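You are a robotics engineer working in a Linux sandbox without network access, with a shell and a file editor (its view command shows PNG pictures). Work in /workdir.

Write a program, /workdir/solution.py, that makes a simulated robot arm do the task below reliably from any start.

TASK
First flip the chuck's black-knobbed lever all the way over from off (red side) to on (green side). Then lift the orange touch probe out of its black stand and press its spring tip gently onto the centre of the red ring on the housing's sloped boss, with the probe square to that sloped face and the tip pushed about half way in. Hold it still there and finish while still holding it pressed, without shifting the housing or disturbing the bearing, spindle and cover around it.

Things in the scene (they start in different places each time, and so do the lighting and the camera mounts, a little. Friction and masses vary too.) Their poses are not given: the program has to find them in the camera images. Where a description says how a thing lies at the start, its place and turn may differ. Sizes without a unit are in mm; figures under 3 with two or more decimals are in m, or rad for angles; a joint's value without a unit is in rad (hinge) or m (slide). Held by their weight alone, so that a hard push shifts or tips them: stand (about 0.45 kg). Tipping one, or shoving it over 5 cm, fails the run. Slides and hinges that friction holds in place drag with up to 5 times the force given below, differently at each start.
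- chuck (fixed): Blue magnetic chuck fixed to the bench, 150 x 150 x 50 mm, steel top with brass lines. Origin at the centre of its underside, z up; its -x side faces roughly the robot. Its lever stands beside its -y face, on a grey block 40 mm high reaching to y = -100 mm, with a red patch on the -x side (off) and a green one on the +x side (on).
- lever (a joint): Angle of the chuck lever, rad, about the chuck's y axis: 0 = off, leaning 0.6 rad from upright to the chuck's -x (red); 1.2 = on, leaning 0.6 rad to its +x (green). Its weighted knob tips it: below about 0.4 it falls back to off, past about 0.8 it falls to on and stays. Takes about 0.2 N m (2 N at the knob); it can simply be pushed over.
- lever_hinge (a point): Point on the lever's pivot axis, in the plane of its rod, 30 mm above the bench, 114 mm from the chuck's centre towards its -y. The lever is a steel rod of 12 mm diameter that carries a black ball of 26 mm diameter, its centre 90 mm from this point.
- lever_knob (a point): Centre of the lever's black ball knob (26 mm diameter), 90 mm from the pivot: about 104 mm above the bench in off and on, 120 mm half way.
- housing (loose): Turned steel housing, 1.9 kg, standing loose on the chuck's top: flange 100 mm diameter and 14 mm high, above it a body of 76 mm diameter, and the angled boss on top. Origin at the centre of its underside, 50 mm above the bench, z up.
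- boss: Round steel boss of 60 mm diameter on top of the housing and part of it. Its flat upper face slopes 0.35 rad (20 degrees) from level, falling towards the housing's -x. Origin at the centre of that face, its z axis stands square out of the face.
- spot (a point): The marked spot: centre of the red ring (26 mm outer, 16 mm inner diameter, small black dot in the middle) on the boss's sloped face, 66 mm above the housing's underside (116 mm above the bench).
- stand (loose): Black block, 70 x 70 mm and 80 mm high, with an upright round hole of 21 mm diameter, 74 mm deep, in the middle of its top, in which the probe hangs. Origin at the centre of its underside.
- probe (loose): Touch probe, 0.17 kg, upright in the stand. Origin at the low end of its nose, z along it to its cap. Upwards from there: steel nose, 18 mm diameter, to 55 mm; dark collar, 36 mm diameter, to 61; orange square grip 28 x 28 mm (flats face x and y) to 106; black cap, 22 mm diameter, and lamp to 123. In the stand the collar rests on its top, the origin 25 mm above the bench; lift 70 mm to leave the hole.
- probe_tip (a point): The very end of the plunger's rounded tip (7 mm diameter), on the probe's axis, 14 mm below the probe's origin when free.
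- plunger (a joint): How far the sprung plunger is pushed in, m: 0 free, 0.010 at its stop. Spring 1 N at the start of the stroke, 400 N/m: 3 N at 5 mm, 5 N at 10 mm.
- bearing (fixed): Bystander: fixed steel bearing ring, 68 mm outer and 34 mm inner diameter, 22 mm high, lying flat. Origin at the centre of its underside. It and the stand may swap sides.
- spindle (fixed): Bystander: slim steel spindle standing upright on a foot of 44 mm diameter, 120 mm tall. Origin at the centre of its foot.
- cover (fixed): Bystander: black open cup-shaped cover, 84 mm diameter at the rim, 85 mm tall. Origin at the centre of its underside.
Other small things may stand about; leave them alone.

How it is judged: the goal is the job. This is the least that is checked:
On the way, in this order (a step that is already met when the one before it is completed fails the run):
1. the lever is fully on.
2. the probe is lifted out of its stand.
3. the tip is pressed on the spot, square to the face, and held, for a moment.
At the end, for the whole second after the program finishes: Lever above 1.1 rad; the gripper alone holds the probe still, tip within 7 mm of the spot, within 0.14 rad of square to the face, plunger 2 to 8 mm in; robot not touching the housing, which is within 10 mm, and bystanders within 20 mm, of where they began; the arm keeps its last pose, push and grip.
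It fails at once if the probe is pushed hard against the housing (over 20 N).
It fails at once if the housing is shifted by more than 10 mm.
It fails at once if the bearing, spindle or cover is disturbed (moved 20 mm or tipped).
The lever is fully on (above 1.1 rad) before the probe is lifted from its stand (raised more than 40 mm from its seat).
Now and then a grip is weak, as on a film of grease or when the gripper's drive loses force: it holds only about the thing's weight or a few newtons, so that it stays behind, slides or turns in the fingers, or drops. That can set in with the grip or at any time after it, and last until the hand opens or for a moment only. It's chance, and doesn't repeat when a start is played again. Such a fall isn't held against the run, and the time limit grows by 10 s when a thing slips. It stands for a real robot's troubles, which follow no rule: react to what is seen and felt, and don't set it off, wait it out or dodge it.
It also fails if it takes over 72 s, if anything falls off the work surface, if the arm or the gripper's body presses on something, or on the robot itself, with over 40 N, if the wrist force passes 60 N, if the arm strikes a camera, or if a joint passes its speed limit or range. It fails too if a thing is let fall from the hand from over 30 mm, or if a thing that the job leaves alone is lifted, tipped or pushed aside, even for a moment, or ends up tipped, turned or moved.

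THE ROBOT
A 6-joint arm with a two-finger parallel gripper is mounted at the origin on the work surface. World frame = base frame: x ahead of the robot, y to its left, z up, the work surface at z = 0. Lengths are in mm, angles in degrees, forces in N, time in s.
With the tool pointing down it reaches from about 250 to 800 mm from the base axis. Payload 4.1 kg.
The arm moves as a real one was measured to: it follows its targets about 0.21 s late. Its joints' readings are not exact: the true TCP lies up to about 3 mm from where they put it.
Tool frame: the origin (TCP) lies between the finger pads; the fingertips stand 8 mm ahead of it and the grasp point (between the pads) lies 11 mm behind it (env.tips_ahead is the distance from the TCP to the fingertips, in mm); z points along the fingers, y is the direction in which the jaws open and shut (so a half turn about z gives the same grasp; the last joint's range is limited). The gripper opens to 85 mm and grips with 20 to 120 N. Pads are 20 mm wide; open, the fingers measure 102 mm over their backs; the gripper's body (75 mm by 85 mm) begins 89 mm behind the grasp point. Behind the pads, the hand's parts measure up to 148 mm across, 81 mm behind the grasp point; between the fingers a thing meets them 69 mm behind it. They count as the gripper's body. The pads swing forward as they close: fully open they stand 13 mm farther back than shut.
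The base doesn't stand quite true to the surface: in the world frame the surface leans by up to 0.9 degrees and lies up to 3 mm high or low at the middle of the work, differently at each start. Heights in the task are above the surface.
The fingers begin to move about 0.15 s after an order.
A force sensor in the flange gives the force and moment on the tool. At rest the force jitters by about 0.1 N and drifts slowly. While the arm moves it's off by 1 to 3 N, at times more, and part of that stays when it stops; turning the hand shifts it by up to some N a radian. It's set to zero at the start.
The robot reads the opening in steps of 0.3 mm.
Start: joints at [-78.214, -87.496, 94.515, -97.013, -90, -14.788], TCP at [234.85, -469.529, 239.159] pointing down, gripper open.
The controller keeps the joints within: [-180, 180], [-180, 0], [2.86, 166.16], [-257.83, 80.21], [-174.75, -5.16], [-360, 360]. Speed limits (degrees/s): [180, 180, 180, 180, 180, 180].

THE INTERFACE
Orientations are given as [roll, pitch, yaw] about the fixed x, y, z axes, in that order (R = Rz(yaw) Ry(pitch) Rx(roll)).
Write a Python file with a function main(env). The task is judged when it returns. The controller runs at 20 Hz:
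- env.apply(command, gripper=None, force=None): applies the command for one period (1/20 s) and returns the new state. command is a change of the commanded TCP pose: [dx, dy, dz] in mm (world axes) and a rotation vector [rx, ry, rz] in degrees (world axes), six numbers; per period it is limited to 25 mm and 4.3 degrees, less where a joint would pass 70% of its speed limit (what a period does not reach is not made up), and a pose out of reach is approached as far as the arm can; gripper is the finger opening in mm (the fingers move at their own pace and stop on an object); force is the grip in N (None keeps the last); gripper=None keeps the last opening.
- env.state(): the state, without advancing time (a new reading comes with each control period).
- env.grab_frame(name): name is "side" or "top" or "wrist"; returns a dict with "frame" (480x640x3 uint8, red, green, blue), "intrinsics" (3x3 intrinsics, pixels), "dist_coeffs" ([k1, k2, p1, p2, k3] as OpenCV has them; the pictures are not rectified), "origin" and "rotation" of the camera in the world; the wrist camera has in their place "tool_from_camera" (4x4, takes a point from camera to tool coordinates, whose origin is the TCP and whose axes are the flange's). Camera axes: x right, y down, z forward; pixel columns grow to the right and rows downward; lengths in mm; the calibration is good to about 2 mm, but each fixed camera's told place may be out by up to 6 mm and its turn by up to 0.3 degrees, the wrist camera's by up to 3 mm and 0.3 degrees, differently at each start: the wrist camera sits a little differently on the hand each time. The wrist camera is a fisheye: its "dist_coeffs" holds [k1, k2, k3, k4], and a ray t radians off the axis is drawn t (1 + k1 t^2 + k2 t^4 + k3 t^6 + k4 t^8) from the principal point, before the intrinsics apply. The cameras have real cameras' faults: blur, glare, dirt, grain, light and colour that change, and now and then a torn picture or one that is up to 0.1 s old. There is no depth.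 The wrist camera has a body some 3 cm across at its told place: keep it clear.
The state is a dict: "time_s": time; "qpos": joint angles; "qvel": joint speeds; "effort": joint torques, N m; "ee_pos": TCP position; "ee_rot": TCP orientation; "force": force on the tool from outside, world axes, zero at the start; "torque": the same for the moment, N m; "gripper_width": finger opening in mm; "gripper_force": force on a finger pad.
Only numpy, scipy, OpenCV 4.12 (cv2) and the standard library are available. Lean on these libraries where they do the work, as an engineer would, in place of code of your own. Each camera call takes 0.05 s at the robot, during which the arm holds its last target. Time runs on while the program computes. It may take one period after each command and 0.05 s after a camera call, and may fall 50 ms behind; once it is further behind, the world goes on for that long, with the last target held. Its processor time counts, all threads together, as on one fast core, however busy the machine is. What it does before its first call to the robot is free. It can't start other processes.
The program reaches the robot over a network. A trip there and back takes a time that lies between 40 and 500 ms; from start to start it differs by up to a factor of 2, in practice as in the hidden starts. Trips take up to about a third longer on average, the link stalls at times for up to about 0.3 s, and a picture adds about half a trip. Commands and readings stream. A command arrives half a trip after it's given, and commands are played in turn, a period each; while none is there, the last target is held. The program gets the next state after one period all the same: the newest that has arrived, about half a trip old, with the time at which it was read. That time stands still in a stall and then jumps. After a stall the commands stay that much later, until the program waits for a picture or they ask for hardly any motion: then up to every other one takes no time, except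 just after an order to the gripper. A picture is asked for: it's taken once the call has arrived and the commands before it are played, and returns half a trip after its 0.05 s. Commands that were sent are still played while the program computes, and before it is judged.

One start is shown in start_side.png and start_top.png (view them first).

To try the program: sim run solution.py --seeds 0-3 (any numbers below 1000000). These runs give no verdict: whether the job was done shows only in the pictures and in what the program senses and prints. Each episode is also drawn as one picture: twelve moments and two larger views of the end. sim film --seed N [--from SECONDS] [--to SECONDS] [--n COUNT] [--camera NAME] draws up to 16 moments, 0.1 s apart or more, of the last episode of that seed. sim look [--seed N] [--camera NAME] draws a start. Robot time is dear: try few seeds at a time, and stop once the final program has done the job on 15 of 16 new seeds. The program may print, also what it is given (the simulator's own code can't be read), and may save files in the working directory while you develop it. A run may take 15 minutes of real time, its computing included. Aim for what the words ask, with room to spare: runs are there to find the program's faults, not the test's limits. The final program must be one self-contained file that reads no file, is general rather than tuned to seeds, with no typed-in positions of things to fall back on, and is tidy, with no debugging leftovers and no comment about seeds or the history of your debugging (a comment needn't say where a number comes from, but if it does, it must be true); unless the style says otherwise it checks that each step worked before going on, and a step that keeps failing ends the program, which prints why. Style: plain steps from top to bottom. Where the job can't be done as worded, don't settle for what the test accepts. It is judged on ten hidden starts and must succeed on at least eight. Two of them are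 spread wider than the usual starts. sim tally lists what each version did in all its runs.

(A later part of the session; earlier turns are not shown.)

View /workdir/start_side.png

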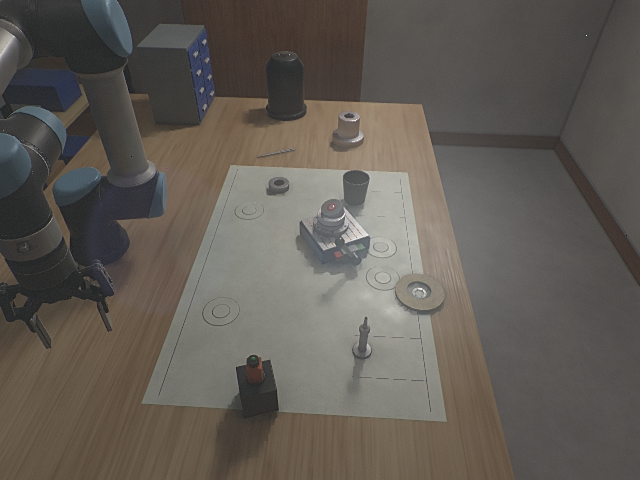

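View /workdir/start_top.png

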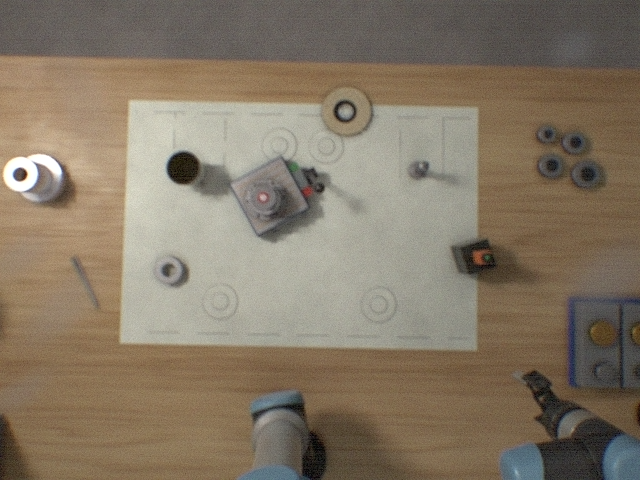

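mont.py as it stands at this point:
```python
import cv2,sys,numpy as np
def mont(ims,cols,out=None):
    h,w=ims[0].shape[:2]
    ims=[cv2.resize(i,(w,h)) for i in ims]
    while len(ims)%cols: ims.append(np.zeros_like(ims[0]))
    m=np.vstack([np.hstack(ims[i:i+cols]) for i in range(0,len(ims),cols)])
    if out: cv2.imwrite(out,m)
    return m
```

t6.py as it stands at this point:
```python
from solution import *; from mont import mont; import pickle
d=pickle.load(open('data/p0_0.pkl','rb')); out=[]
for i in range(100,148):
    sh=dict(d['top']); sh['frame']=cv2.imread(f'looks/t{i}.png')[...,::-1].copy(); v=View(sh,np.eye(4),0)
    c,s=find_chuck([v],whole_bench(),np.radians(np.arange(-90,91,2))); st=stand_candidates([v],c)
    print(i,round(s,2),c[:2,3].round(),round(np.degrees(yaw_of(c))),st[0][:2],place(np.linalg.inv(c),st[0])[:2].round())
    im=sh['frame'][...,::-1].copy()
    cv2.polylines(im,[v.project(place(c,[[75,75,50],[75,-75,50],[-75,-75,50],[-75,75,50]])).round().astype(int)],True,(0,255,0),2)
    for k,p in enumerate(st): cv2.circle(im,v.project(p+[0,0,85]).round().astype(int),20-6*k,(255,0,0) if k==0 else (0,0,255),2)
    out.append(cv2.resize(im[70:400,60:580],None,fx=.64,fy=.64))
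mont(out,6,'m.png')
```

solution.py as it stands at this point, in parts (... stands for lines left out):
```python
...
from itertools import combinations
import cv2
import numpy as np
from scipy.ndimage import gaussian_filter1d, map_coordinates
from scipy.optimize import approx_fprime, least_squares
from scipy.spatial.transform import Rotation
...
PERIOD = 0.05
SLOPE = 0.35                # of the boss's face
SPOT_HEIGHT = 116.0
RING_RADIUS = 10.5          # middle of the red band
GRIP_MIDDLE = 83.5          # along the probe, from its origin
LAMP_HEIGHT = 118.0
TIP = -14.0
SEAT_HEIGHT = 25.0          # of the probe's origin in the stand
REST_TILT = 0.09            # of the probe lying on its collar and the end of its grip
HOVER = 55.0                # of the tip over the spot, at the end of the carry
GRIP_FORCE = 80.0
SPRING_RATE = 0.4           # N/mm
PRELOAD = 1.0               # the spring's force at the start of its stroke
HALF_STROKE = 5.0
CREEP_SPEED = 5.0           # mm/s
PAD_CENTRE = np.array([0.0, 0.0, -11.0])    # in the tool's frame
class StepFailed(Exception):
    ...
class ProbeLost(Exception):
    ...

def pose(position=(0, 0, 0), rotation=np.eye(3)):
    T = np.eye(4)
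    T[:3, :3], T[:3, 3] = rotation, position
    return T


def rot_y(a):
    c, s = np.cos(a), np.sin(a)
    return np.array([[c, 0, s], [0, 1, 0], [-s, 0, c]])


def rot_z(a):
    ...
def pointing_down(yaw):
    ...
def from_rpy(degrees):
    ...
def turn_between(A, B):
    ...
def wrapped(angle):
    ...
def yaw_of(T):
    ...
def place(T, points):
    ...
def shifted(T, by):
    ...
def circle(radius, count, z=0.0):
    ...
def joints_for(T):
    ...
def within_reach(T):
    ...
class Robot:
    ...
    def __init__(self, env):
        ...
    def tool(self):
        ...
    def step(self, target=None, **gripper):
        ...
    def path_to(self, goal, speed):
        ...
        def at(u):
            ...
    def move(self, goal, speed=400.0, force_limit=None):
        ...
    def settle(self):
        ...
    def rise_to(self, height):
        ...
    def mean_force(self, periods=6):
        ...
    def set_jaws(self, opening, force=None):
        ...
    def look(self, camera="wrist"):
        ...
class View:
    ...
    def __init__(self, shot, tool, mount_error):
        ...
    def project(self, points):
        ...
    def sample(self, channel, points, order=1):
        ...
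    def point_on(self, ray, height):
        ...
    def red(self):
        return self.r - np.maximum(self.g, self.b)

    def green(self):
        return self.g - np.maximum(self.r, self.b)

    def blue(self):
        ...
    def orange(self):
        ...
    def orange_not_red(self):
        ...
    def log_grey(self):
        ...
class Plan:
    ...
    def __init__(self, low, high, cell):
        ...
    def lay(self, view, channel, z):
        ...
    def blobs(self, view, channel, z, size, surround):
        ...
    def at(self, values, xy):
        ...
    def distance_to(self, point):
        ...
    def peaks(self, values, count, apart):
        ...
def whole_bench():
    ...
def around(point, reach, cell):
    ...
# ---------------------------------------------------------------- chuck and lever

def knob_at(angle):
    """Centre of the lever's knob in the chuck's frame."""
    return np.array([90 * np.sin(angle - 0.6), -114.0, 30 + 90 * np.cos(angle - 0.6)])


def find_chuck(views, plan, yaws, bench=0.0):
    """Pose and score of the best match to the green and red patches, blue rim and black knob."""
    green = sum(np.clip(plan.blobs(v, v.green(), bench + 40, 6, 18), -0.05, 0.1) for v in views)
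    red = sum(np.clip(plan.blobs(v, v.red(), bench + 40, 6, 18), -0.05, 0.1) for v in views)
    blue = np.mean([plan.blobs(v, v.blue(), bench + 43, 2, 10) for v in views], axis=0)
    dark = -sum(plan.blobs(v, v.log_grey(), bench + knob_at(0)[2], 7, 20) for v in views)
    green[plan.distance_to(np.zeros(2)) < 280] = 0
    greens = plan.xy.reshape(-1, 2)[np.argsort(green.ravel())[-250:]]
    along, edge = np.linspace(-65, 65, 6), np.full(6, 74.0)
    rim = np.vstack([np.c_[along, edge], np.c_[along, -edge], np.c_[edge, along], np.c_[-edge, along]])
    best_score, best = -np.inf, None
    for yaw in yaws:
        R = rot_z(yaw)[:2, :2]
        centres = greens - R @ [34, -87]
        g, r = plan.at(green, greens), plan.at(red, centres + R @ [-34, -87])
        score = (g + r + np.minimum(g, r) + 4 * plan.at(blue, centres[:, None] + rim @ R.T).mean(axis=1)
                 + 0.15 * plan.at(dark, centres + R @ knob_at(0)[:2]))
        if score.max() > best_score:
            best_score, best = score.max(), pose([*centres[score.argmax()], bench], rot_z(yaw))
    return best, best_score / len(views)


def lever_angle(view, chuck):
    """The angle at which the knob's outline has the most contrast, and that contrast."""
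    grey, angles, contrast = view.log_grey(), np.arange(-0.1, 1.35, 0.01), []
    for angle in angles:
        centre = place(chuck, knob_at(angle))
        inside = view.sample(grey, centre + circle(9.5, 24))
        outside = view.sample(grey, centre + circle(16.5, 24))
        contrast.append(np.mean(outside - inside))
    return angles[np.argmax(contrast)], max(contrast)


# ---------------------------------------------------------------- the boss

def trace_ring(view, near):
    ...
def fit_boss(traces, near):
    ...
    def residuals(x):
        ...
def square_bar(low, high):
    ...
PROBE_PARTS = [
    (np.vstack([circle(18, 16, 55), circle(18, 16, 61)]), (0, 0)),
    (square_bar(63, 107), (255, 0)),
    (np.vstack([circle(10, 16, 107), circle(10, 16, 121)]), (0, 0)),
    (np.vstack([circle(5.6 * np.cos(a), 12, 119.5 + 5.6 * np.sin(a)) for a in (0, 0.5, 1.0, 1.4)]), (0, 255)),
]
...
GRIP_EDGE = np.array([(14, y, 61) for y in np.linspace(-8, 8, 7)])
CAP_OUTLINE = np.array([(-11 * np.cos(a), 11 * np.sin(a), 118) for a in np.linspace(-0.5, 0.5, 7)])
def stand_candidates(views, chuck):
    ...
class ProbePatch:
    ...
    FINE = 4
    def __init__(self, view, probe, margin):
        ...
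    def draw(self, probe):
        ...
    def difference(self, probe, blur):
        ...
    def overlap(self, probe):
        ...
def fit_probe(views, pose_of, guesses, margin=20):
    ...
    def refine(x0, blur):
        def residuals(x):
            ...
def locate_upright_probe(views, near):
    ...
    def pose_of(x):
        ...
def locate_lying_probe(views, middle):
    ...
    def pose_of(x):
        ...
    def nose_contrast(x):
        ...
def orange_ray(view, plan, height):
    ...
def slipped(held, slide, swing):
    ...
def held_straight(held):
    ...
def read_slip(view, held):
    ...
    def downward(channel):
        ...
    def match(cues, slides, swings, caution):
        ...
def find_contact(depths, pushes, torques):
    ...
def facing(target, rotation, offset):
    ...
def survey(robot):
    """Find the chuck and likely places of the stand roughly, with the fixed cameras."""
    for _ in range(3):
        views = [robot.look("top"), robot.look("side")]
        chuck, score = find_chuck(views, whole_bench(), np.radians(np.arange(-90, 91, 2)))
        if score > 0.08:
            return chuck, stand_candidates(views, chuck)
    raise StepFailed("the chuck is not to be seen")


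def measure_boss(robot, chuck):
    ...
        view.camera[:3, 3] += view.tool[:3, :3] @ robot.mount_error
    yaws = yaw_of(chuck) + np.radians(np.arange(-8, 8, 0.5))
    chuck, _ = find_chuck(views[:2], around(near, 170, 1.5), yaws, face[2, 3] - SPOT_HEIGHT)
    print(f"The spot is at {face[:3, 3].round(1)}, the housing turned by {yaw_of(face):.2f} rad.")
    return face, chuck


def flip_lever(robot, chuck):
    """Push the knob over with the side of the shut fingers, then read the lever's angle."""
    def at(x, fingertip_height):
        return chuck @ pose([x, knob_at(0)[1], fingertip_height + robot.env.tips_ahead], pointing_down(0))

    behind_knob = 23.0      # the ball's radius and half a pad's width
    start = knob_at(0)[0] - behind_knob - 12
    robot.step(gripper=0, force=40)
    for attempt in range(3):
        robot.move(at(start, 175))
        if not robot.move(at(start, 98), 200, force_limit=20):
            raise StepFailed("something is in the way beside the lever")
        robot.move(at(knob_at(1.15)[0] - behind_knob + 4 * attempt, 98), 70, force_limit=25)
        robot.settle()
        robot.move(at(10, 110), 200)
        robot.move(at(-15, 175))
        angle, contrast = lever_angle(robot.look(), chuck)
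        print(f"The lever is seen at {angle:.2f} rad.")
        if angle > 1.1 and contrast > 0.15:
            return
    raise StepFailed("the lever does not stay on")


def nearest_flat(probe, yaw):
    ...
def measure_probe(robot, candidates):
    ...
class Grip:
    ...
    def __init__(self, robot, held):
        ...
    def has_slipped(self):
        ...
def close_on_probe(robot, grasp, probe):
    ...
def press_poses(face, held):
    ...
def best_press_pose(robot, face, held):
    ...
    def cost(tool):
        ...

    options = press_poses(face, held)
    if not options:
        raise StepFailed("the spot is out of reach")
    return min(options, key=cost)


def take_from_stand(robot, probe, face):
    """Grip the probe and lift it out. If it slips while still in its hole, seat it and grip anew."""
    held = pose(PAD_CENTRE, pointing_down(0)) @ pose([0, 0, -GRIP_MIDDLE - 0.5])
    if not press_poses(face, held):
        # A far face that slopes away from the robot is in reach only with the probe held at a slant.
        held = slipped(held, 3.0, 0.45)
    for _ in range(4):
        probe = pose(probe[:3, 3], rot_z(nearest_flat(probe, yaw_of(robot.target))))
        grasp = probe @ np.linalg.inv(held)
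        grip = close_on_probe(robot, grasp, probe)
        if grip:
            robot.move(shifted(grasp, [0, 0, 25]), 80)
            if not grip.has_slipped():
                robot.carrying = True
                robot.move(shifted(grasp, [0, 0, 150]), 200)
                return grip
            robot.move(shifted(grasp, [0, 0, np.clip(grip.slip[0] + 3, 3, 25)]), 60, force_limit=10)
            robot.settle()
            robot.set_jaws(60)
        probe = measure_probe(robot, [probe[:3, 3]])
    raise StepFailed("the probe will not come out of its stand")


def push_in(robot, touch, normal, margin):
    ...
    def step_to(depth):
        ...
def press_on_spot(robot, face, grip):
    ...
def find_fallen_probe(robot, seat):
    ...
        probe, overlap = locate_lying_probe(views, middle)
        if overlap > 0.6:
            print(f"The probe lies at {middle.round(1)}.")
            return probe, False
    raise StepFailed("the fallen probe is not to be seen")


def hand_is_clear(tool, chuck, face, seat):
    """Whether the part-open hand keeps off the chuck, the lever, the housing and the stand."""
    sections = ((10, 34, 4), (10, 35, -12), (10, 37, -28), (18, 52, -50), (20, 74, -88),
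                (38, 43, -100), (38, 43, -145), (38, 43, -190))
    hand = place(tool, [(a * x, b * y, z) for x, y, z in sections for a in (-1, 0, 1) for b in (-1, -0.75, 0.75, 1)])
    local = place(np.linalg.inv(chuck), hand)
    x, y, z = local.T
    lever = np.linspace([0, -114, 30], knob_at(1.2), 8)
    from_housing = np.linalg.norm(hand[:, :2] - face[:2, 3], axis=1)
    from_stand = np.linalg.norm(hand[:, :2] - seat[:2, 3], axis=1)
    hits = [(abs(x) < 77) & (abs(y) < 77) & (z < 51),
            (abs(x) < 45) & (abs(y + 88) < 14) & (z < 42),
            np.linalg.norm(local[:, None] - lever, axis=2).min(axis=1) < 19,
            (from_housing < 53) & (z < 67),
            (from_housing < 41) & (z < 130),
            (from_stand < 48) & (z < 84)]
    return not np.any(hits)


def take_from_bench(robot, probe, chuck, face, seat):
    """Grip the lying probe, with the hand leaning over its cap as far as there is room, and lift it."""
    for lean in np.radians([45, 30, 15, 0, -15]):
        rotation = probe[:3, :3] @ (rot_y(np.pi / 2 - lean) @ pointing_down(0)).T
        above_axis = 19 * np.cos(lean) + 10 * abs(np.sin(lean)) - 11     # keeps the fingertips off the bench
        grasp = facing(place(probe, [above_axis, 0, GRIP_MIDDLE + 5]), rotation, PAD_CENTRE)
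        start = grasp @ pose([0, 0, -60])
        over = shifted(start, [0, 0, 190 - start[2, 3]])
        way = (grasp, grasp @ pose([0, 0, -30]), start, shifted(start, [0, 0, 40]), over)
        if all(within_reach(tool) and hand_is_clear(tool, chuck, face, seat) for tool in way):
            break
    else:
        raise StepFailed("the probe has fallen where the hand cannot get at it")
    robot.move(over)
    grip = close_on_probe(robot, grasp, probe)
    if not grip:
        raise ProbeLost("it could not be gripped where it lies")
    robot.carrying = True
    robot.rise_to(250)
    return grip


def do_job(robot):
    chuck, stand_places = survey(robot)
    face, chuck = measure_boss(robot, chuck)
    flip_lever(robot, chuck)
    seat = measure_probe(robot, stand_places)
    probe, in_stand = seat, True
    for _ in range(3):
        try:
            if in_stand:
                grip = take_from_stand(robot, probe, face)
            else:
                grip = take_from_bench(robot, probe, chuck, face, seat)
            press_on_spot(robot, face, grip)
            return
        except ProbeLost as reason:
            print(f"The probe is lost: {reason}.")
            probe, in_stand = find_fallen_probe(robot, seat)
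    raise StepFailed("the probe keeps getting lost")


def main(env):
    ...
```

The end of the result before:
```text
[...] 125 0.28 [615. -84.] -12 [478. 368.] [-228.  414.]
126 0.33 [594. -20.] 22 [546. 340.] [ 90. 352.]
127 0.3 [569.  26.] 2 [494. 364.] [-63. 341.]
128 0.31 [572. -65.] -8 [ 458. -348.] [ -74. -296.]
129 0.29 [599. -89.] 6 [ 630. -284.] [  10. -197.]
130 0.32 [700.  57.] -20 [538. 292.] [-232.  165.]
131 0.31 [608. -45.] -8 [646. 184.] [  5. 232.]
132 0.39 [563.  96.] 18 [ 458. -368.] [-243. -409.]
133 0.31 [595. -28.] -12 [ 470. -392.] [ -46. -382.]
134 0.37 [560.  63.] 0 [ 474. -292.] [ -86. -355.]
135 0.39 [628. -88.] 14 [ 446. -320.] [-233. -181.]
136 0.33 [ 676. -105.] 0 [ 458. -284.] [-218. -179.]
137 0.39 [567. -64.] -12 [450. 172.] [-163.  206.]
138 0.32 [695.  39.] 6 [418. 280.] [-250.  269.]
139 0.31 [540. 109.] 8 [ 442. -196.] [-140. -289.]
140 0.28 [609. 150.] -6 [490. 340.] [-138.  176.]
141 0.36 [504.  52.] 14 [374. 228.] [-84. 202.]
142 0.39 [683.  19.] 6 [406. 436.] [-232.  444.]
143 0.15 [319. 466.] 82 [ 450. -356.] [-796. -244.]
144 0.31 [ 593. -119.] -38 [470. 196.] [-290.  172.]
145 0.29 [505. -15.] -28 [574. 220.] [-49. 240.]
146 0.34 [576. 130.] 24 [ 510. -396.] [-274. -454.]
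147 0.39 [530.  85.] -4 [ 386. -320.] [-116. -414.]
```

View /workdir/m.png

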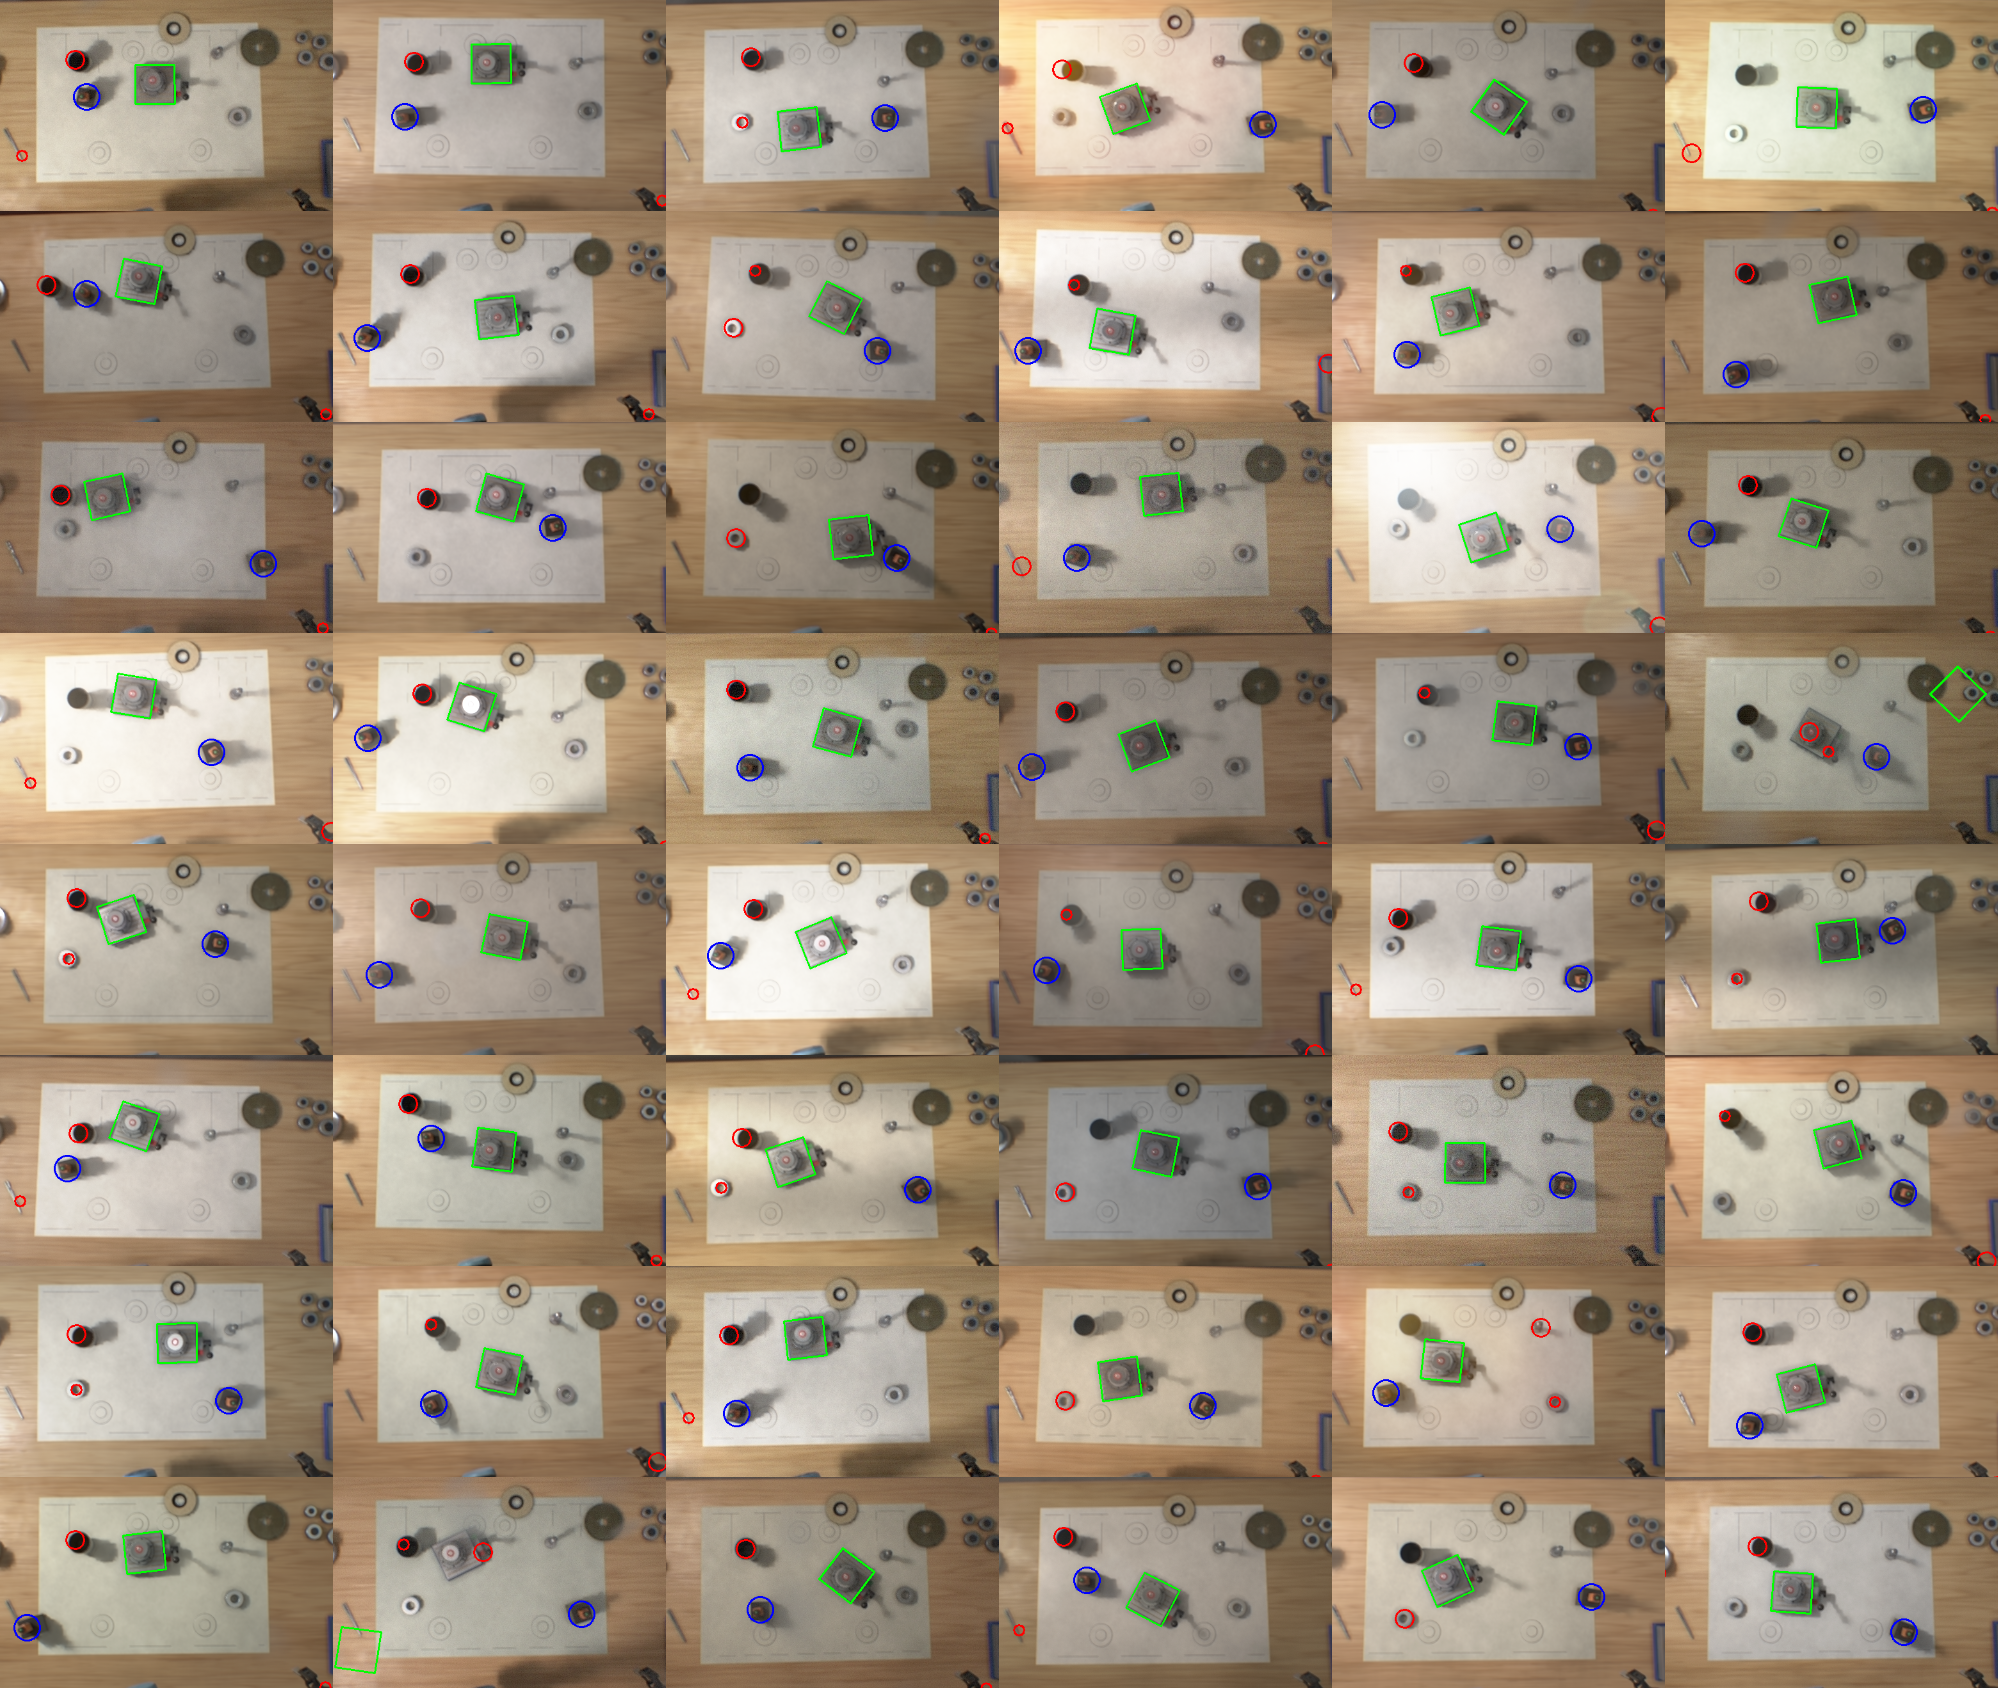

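```bash
cd /workdir; for s in 123 143 114; do f=$(sim look --seed $s --camera side | cut -d' ' -f2); mv $f looks/s$s.png; done; python3 - <<'E'
from mont import *
mont([cv2.resize(cv2.imread(f'looks/{c}{s}.png')[100:340,170:490],None,fx=2,fy=2,interpolation=cv2.INTER_CUBIC) for c in 'ts' for s in (123,143,114)],3,'m.png')
E
```

View /workdir/m.png

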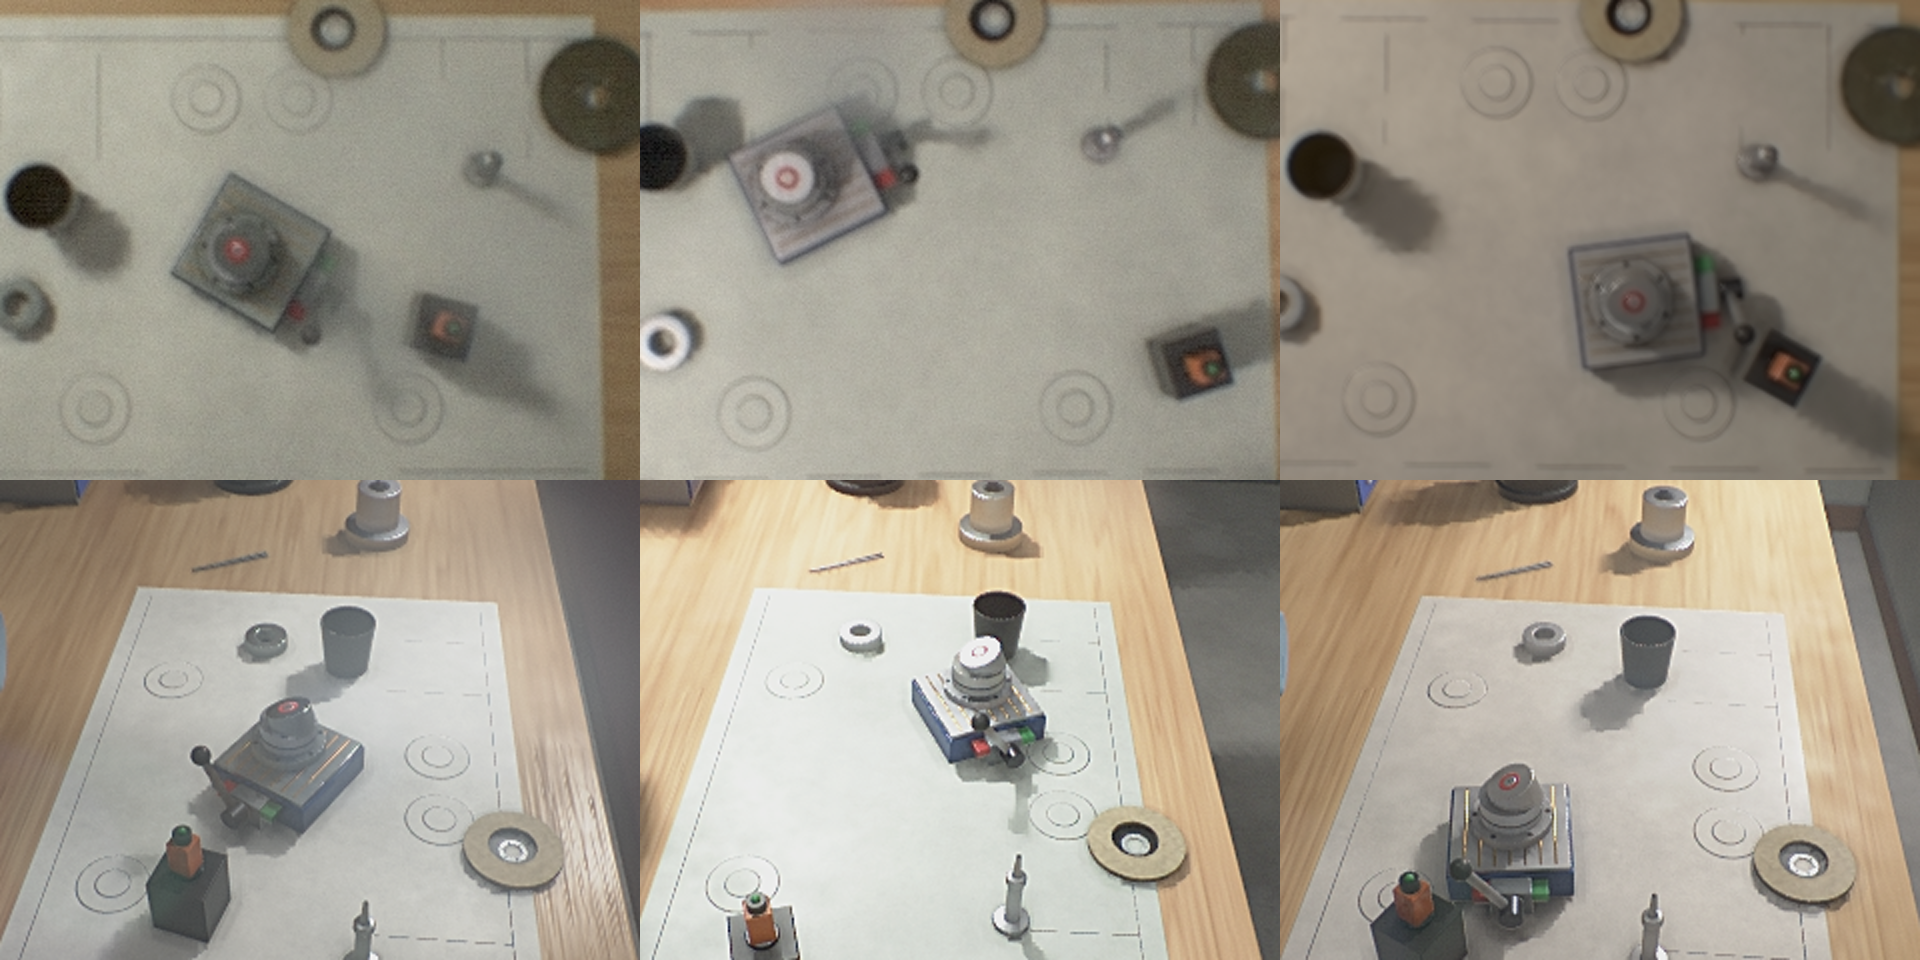

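```bash
cd /workdir; python3 - <<'E'
s=open('head.py').read()
a=s.index("def find_chuck"); b=s.index("def lever_angle")
s=s[:a]+'''def find_chuck(views, plan, yaws, bench=0.0):
    """Pose and score of the best match to the green and red patches, red ring, blue rim and black knob."""
    def cue(channel, height, size, surround, limit):
        maps = [plan.blobs(view, channel(view), bench + height, size, surround) for view in views]
        return np.clip(maps, -limit, limit).mean(axis=0)

    green = cue(View.green, 40, 6, 18, 0.1)
    red = cue(View.red, 40, 6, 18, 0.1)
    ring = cv2.dilate(cue(View.red, SPOT_HEIGHT, 8, 20, 0.05), np.ones((int(50 / plan.cell),) * 2))
    blue = cue(View.blue, 43, 2, 10, 1)
    dark = -cue(View.log_grey, knob_at(0)[2], 7, 20, 0.4)
    # Either patch may be smeared over, so the strongest places of both are tried.
    greens, reds = (plan.xy.reshape(-1, 2)[np.argsort(patch.ravel())[-300:]] for patch in (green, red))
    along, edge = np.linspace(-65, 65, 5), np.full(5, 74.0)
    rim = np.vstack([np.c_[along, edge], np.c_[along, -edge], np.c_[edge, along], np.c_[-edge, along]])
    best_score, best = -np.inf, None
    for yaw in yaws:
        R = rot_z(yaw)[:2, :2]
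        to_green, to_red = R @ [34, -87], R @ [-34, -87]
        centres = np.vstack([greens - to_green, reds - to_red])
        g, r = plan.at(green, centres + to_green), plan.at(red, centres + to_red)
        score = (g + r + np.minimum(g, r) + plan.at(ring, centres)
                 + 2 * plan.at(blue, centres[:, None] + rim @ R.T).mean(axis=1)
                 + 0.08 * plan.at(dark, centres + R @ knob_at(0)[:2]))
        if score.max() > best_score:
            best_score, best = score.max(), pose([*centres[score.argmax()], bench], rot_z(yaw))
    return best, best_score


'''+s[b:]
s=s.replace("return self.r - np.maximum(self.g, self.b)","return (self.r - self.g - np.abs(self.g - self.b)).clip(-0.02)")
s=s.replace("return self.g - np.maximum(self.r, self.b)","return (self.g - np.maximum(self.r, self.b)).clip(-0.03)")
s=s.replace('''def rot_y(a):''','''def rot_x(a):
    c, s = np.cos(a), np.sin(a)
    return np.array([[1, 0, 0], [0, c, -s], [0, s, c]])


def rot_y(a):''')
open('head.py','w').write(s)
s=open('steps.py').read()
a=s.index("def flip_lever"); b=s.index("        angle, contrast = lever")
s=s[:a]+'''def pushing_rotation(chuck, stand, start):
    """How to hold the shut hand for the push, in the chuck's frame: upright, unless the probe is in the way."""
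    sections = ((11, 9, 14), (11, 15, -10), (14, 25, -22), (20, 45, -36), (20, 65, -55))
    hand = np.array([(a * x, b * y, z) for x, y, z in sections for a in (-1, 0, 1) for b in (-1, -0.5, 0, 0.5, 1)])
    probe = place(np.linalg.inv(chuck), stand) + np.outer(np.linspace(55, 115, 7), [0, 0, 1])
    way = np.vstack([np.linspace([start, -114, 170], [start, -114, 112], 6),
                     np.linspace([start, -114, 112], [30, -114, 112], 12)])

    def room(rotation):
        swept = (way[:, None] + hand @ rotation.T).reshape(-1, 3)
        return min(np.linalg.norm(swept[:, None] - probe, axis=2).min(), 45)

    return max((rot_x(-lean) @ pointing_down(yaw) for yaw, lean in ((0, 0), (0, 0.3), (np.pi / 2, 0.4))), key=room)


def flip_lever(robot, chuck, stand):
    """Push the knob over with the side of the shut fingers, then read the lever's angle."""
    behind_knob = 23.0      # the ball's radius and half a pad's width
    start = knob_at(0)[0] - behind_knob - 12
    pushing = pushing_rotation(chuck, stand, start)

    def at(x, height, rotation=pushing):
        """The pose that puts the fingers, 14 mm above their tips, in the lever's plane."""
        return chuck @ facing([x, knob_at(0)[1], height], rotation, [0, 0, robot.env.tips_ahead - 14])

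    robot.step(gripper=0, force=40)
    for attempt in range(3):
        robot.move(at(start, 190))
        if not robot.move(at(start, 112), 200, force_limit=20):
            raise StepFailed("something is in the way beside the lever")
        robot.move(at(knob_at(1.15)[0] - behind_knob + 4 * attempt, 112), 70, force_limit=25)
        robot.settle()
        robot.move(at(15, 190), 250)
        robot.move(at(-15, 190, pointing_down(0)))
'''+s[b:]
s=s.replace("flip_lever(robot, chuck)\n","flip_lever(robot, chuck, stand_places[0])\n")
s=s.replace("(2.2 if","(1.8 if").replace("score > 0.08:","score > 0.05:")
s=s.replace("def take_from_stand(robot, probe, face):","def take_from_stand(robot, probe, chuck, face):").replace("take_from_stand(robot, probe, face)","take_from_stand(robot, probe, chuck, face)")
s=s.replace('''        probe = pose(probe[:3, 3], rot_z(nearest_flat(probe, yaw_of(robot.target))))
''','''        yaw = nearest_flat(probe, yaw_of(robot.target))
        turns = [pose(probe[:3, 3], rot_z(yaw + turn)) for turn in (0, np.pi / 2, -np.pi / 2)]
        probe = max(turns, key=lambda T: hand_is_clear(T @ np.linalg.inv(held), chuck, face, T))
''')
a=s.index("def hand_is_clear"); b=s.index("def take_from_bench"); h=s[a:b]; s=s[:a]+s[b:]
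s=s.replace("def take_from_stand",h+"def take_from_stand")
open('steps.py','w').write(s)
E
cat head.py steps.py > solution.py; python3 t6.py | awk '{printf "%s | ", $0; if (NR%2==0) print ""}'
cat > t7.py <<'E'
import pickle,glob,time; from solution import *
np.set_printoptions(precision=1,suppress=True,linewidth=170)
def V(l,m=np.zeros(3)): return View(l[2],pose(l[3]['ee_pos'],from_rpy(l[3]['ee_rot'])),m)
for f in sorted(glob.glob('data/r_*')):
    fr,st=pickle.load(open(f,'rb')); vs=[V(l) for l in fr[:2]]; t=time.time()
    c,s=find_chuck(vs,whole_bench(),np.radians(np.arange(-90,91,2))); near=place(c,[0,0,116]); S=stand_candidates(vs,c); t=time.time()-t
    W=[l for l in fr if l[1]=='wrist']; B=[l for l in W[:4] if l[3]['gripper_width']>50 and np.linalg.norm(l[3]['ee_pos']-near)<90]
    tr=[(V(l),*trace_ring(V(l),near)) for l in B]; tr=[t for t in tr if len(t[1])>=24 and t[2]>.08]
    face,m,e=fit_boss(tr,near); B=[V(l,m) for l in B]
    c2,s2=find_chuck(B[:2],around(near,170,1.5),yaw_of(c)+np.radians(np.arange(-8,8,.5)),face[2,3]-116)
    p,o=locate_upright_probe([V(l,m) for l in W[len(B)+1:len(B)+3]],S[0])
    print(f[7:14],round(s,2),round(s2,2),round(t,2),c2[:2,3]-c[:2,3],round(np.degrees(yaw_of(c2)-yaw_of(c)),1),np.round(lever_angle(V(W[len(B)],m),c2),2).tolist(),np.round(lever_angle(B[0],c2),2).tolist(),p[:3,3]-S[0],round(o,2))
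for p in ([-93,-150],[-130,-114],[10,-197],[-70,-206],[-120,-140],[0,300]): print(p,Rotation.from_matrix(pushing_rotation(np.eye(4),np.r_[p,25],-86)).as_euler('xyz',degrees=True))
E
OMP_NUM_THREADS=1 python3 t7.py
```

```text
100 0.35 [648. -21.] 0 [594. 228.] [-54. 249.] | 101 0.32 [727. -32.] -2 [526. 276.] [-212.  301.] | 
102 0.34 [479.  63.] 6 [ 518. -252.] [   6. -317.] | 103 0.28 [556.  90.] 20 [ 494. -412.] [-230. -451.] | 
104 0.37 [558. -61.] -34 [534. 356.] [-253.  332.] | 105 0.34 [562. -11.] -4 [ 542. -396.] [   7. -386.] | 
106 0.39 [706.  41.] -14 [650. 224.] [-99. 164.] | 107 0.3 [563. -53.] 6 [490. 412.] [-24. 470.] | 
108 0.29 [601. -75.] -28 [ 446. -228.] [ -65. -208.] | 109 0.35 [512. 136.] -10 [446. 428.] [-115.  277.] | 
110 0.38 [588. 100.] 14 [430. 264.] [-114.  197.] | 111 0.32 [631. -70.] 12 [362. 276.] [-191.  394.] | 
112 0.3 [687. 162.] 12 [ 434. -408.] [-366. -505.] | 113 0.3 [681. -67.] -16 [ 562. -256.] [ -63. -215.] | 
114 0.36 [ 531. -133.] 6 [ 454. -292.] [ -93. -150.] | 115 0.33 [695. -49.] 6 [458. 256.] [-204.  328.] | 
116 0.35 [531.  -8.] 18 [ 558. -284.] [ -59. -271.] | 117 0.37 [585.  41.] -18 [546. 404.] [-149.  333.] | 
118 0.32 [732.  60.] -10 [ 514. -224.] [-165. -317.] | 119 0.36 [689.  45.] -18 [570. 412.] [-226.  312.] | 
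120 0.35 [593. -83.] -18 [462. 236.] [-223.  263.] | 121 0.37 [539.  17.] 18 [466. 416.] [ 53. 402.] | 
122 0.31 [ 624. -125.] -8 [ 534. -348.] [ -59. -233.] | 123 0.24 [591.  -4.] -32 [ 498. -224.] [  37. -236.] | 
124 0.39 [683. 108.] 18 [ 582. -240.] [-203. -300.] | 125 0.29 [618. -87.] -14 [482. 372.] [-243.  413.] | 
126 0.34 [594. -20.] 22 [546. 340.] [ 90. 352.] | 127 0.29 [569.  26.] 2 [494. 364.] [-63. 341.] | 
128 0.31 [572. -65.] -8 [ 458. -348.] [ -74. -296.] | 129 0.29 [599. -89.] 6 [ 630. -284.] [  10. -197.] | 
130 0.32 [700.  57.] -20 [538. 292.] [-232.  165.] | 131 0.32 [608. -45.] -8 [642. 188.] [  1. 236.] | 
132 0.4 [563.  96.] 18 [ 458. -372.] [-244. -413.] | 133 0.3 [594. -27.] -14 [ 470. -392.] [ -32. -384.] | 
134 0.36 [560.  63.] 0 [ 474. -292.] [ -86. -355.] | 135 0.38 [628. -88.] 14 [ 446. -320.] [-233. -181.] | 
136 0.31 [ 676. -105.] 0 [ 458. -288.] [-218. -183.] | 137 0.4 [567. -64.] -12 [450. 172.] [-163.  206.] | 
138 0.32 [695.  39.] 6 [418. 280.] [-250.  269.] | 139 0.31 [539. 111.] 6 [ 442. -196.] [-129. -295.] | 
140 0.28 [605. 150.] -6 [490. 340.] [-135.  177.] | 141 0.36 [509.  52.] 12 [374. 228.] [-96. 200.] | 
142 0.39 [683.  19.] 6 [406. 436.] [-232.  444.] | 143 0.26 [676.  98.] 24 [ 450. -356.] [-391. -323.] | 
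144 0.3 [ 593. -119.] -38 [470. 196.] [-290.  172.] | 145 0.3 [505. -15.] -28 [574. 224.] [-51. 244.] | 
146 0.34 [578. 132.] 22 [ 510. -400.] [-262. -468.] | 147 0.39 [530.  85.] -4 [ 390. -324.] [-111. -418.] | 
4875115 0.29 0.43 0.1 [1.2 2.2] 1.5 [1.18, 0.75] [-0.0, 1.03] [-2.1 -3.4 -3.7] 0.76
4990329 0.26 0.39 0.1 [4.  3.8] 1.0 [1.16, 0.49] [-0.07, 1.03] [-0.8 -3.1 -4.3] 0.79
5035101 0.36 0.3 0.11 [-0.   4.7] 1.0 [1.15, 0.67] [-0.07, 0.98] [-4.2 -2.5 -4.6] 0.64
5050508 0.34 0.44 0.1 [-3.8  8.5] -0.0 [1.19, 0.86] [0.1, 0.65] [-1.3 11.8 -1.8] 0.75
5066773 0.3 0.44 0.1 [7.8 2.6] -4.0 [1.15, 1.37] [-0.0, 1.2] [  2.8 -10.2   3. ] 0.77
5075745 0.35 0.38 0.1 [-4.5  2.1] -1.0 [1.19, 0.56] [-0.0, 0.73] [-1.8  4.1  1.6] 0.7
5097992 0.42 0.45 0.09 [2.  2.9] 0.0 [1.21, 1.38] [0.02, 1.39] [ 0.2 -1.   3.1] 0.76
5117578 0.27 0.39 0.1 [4.4 4.4] 1.5 [1.18, 0.62] [-0.01, 1.06] [ 6.9 -5.7  0.5] 0.79
5152279 0.29 0.46 0.11 [0.1 6. ] 2.0 [1.2, 0.96] [0.02, 1.1] [-6.6 -6.1  1.8] 0.7
5219115 0.36 0.43 0.11 [2.  3.2] -1.0 [1.19, 0.93] [-0.0, 0.81] [-6.9 -2.6  0.9] 0.76
5226741 0.28 0.42 0.11 [-2.5 -0.9] 1.0 [1.21, 0.73] [-0.01, 0.83] [-4.7  6.7  0.5] 0.81
5380355 0.29 0.41 0.09 [-1.4 10.4] -1.0 [1.23, 0.81] [0.03, 0.46] [-1.4  9.5  0.4] 0.78
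5448797 0.37 0.42 0.11 [2.  0.4] -3.0 [1.22, 0.97] [0.03, 0.88] [  2.2 -10.5   2.3] 0.79
5493270 0.24 0.4 0.11 [ 0.2 -0.8] 1.0 [1.2, 0.7] [0.02, 0.91] [-1.3 -9.2 -0.3] 0.77
5500935 0.37 0.4 0.11 [3.5 3.9] -1.5 [1.19, 0.57] [-0.02, 1.02] [0.7 8.8 7. ] 0.62
[-93, -150] [180.   22.9  90. ]
[-130, -114] [162.8   0.    0. ]
[10, -197] [162.8   0.    0. ]
[-70, -206] [162.8   0.    0. ]
[-120, -140] [180.   22.9  90. ]
[0, 300] [180.   0.   0.]
```

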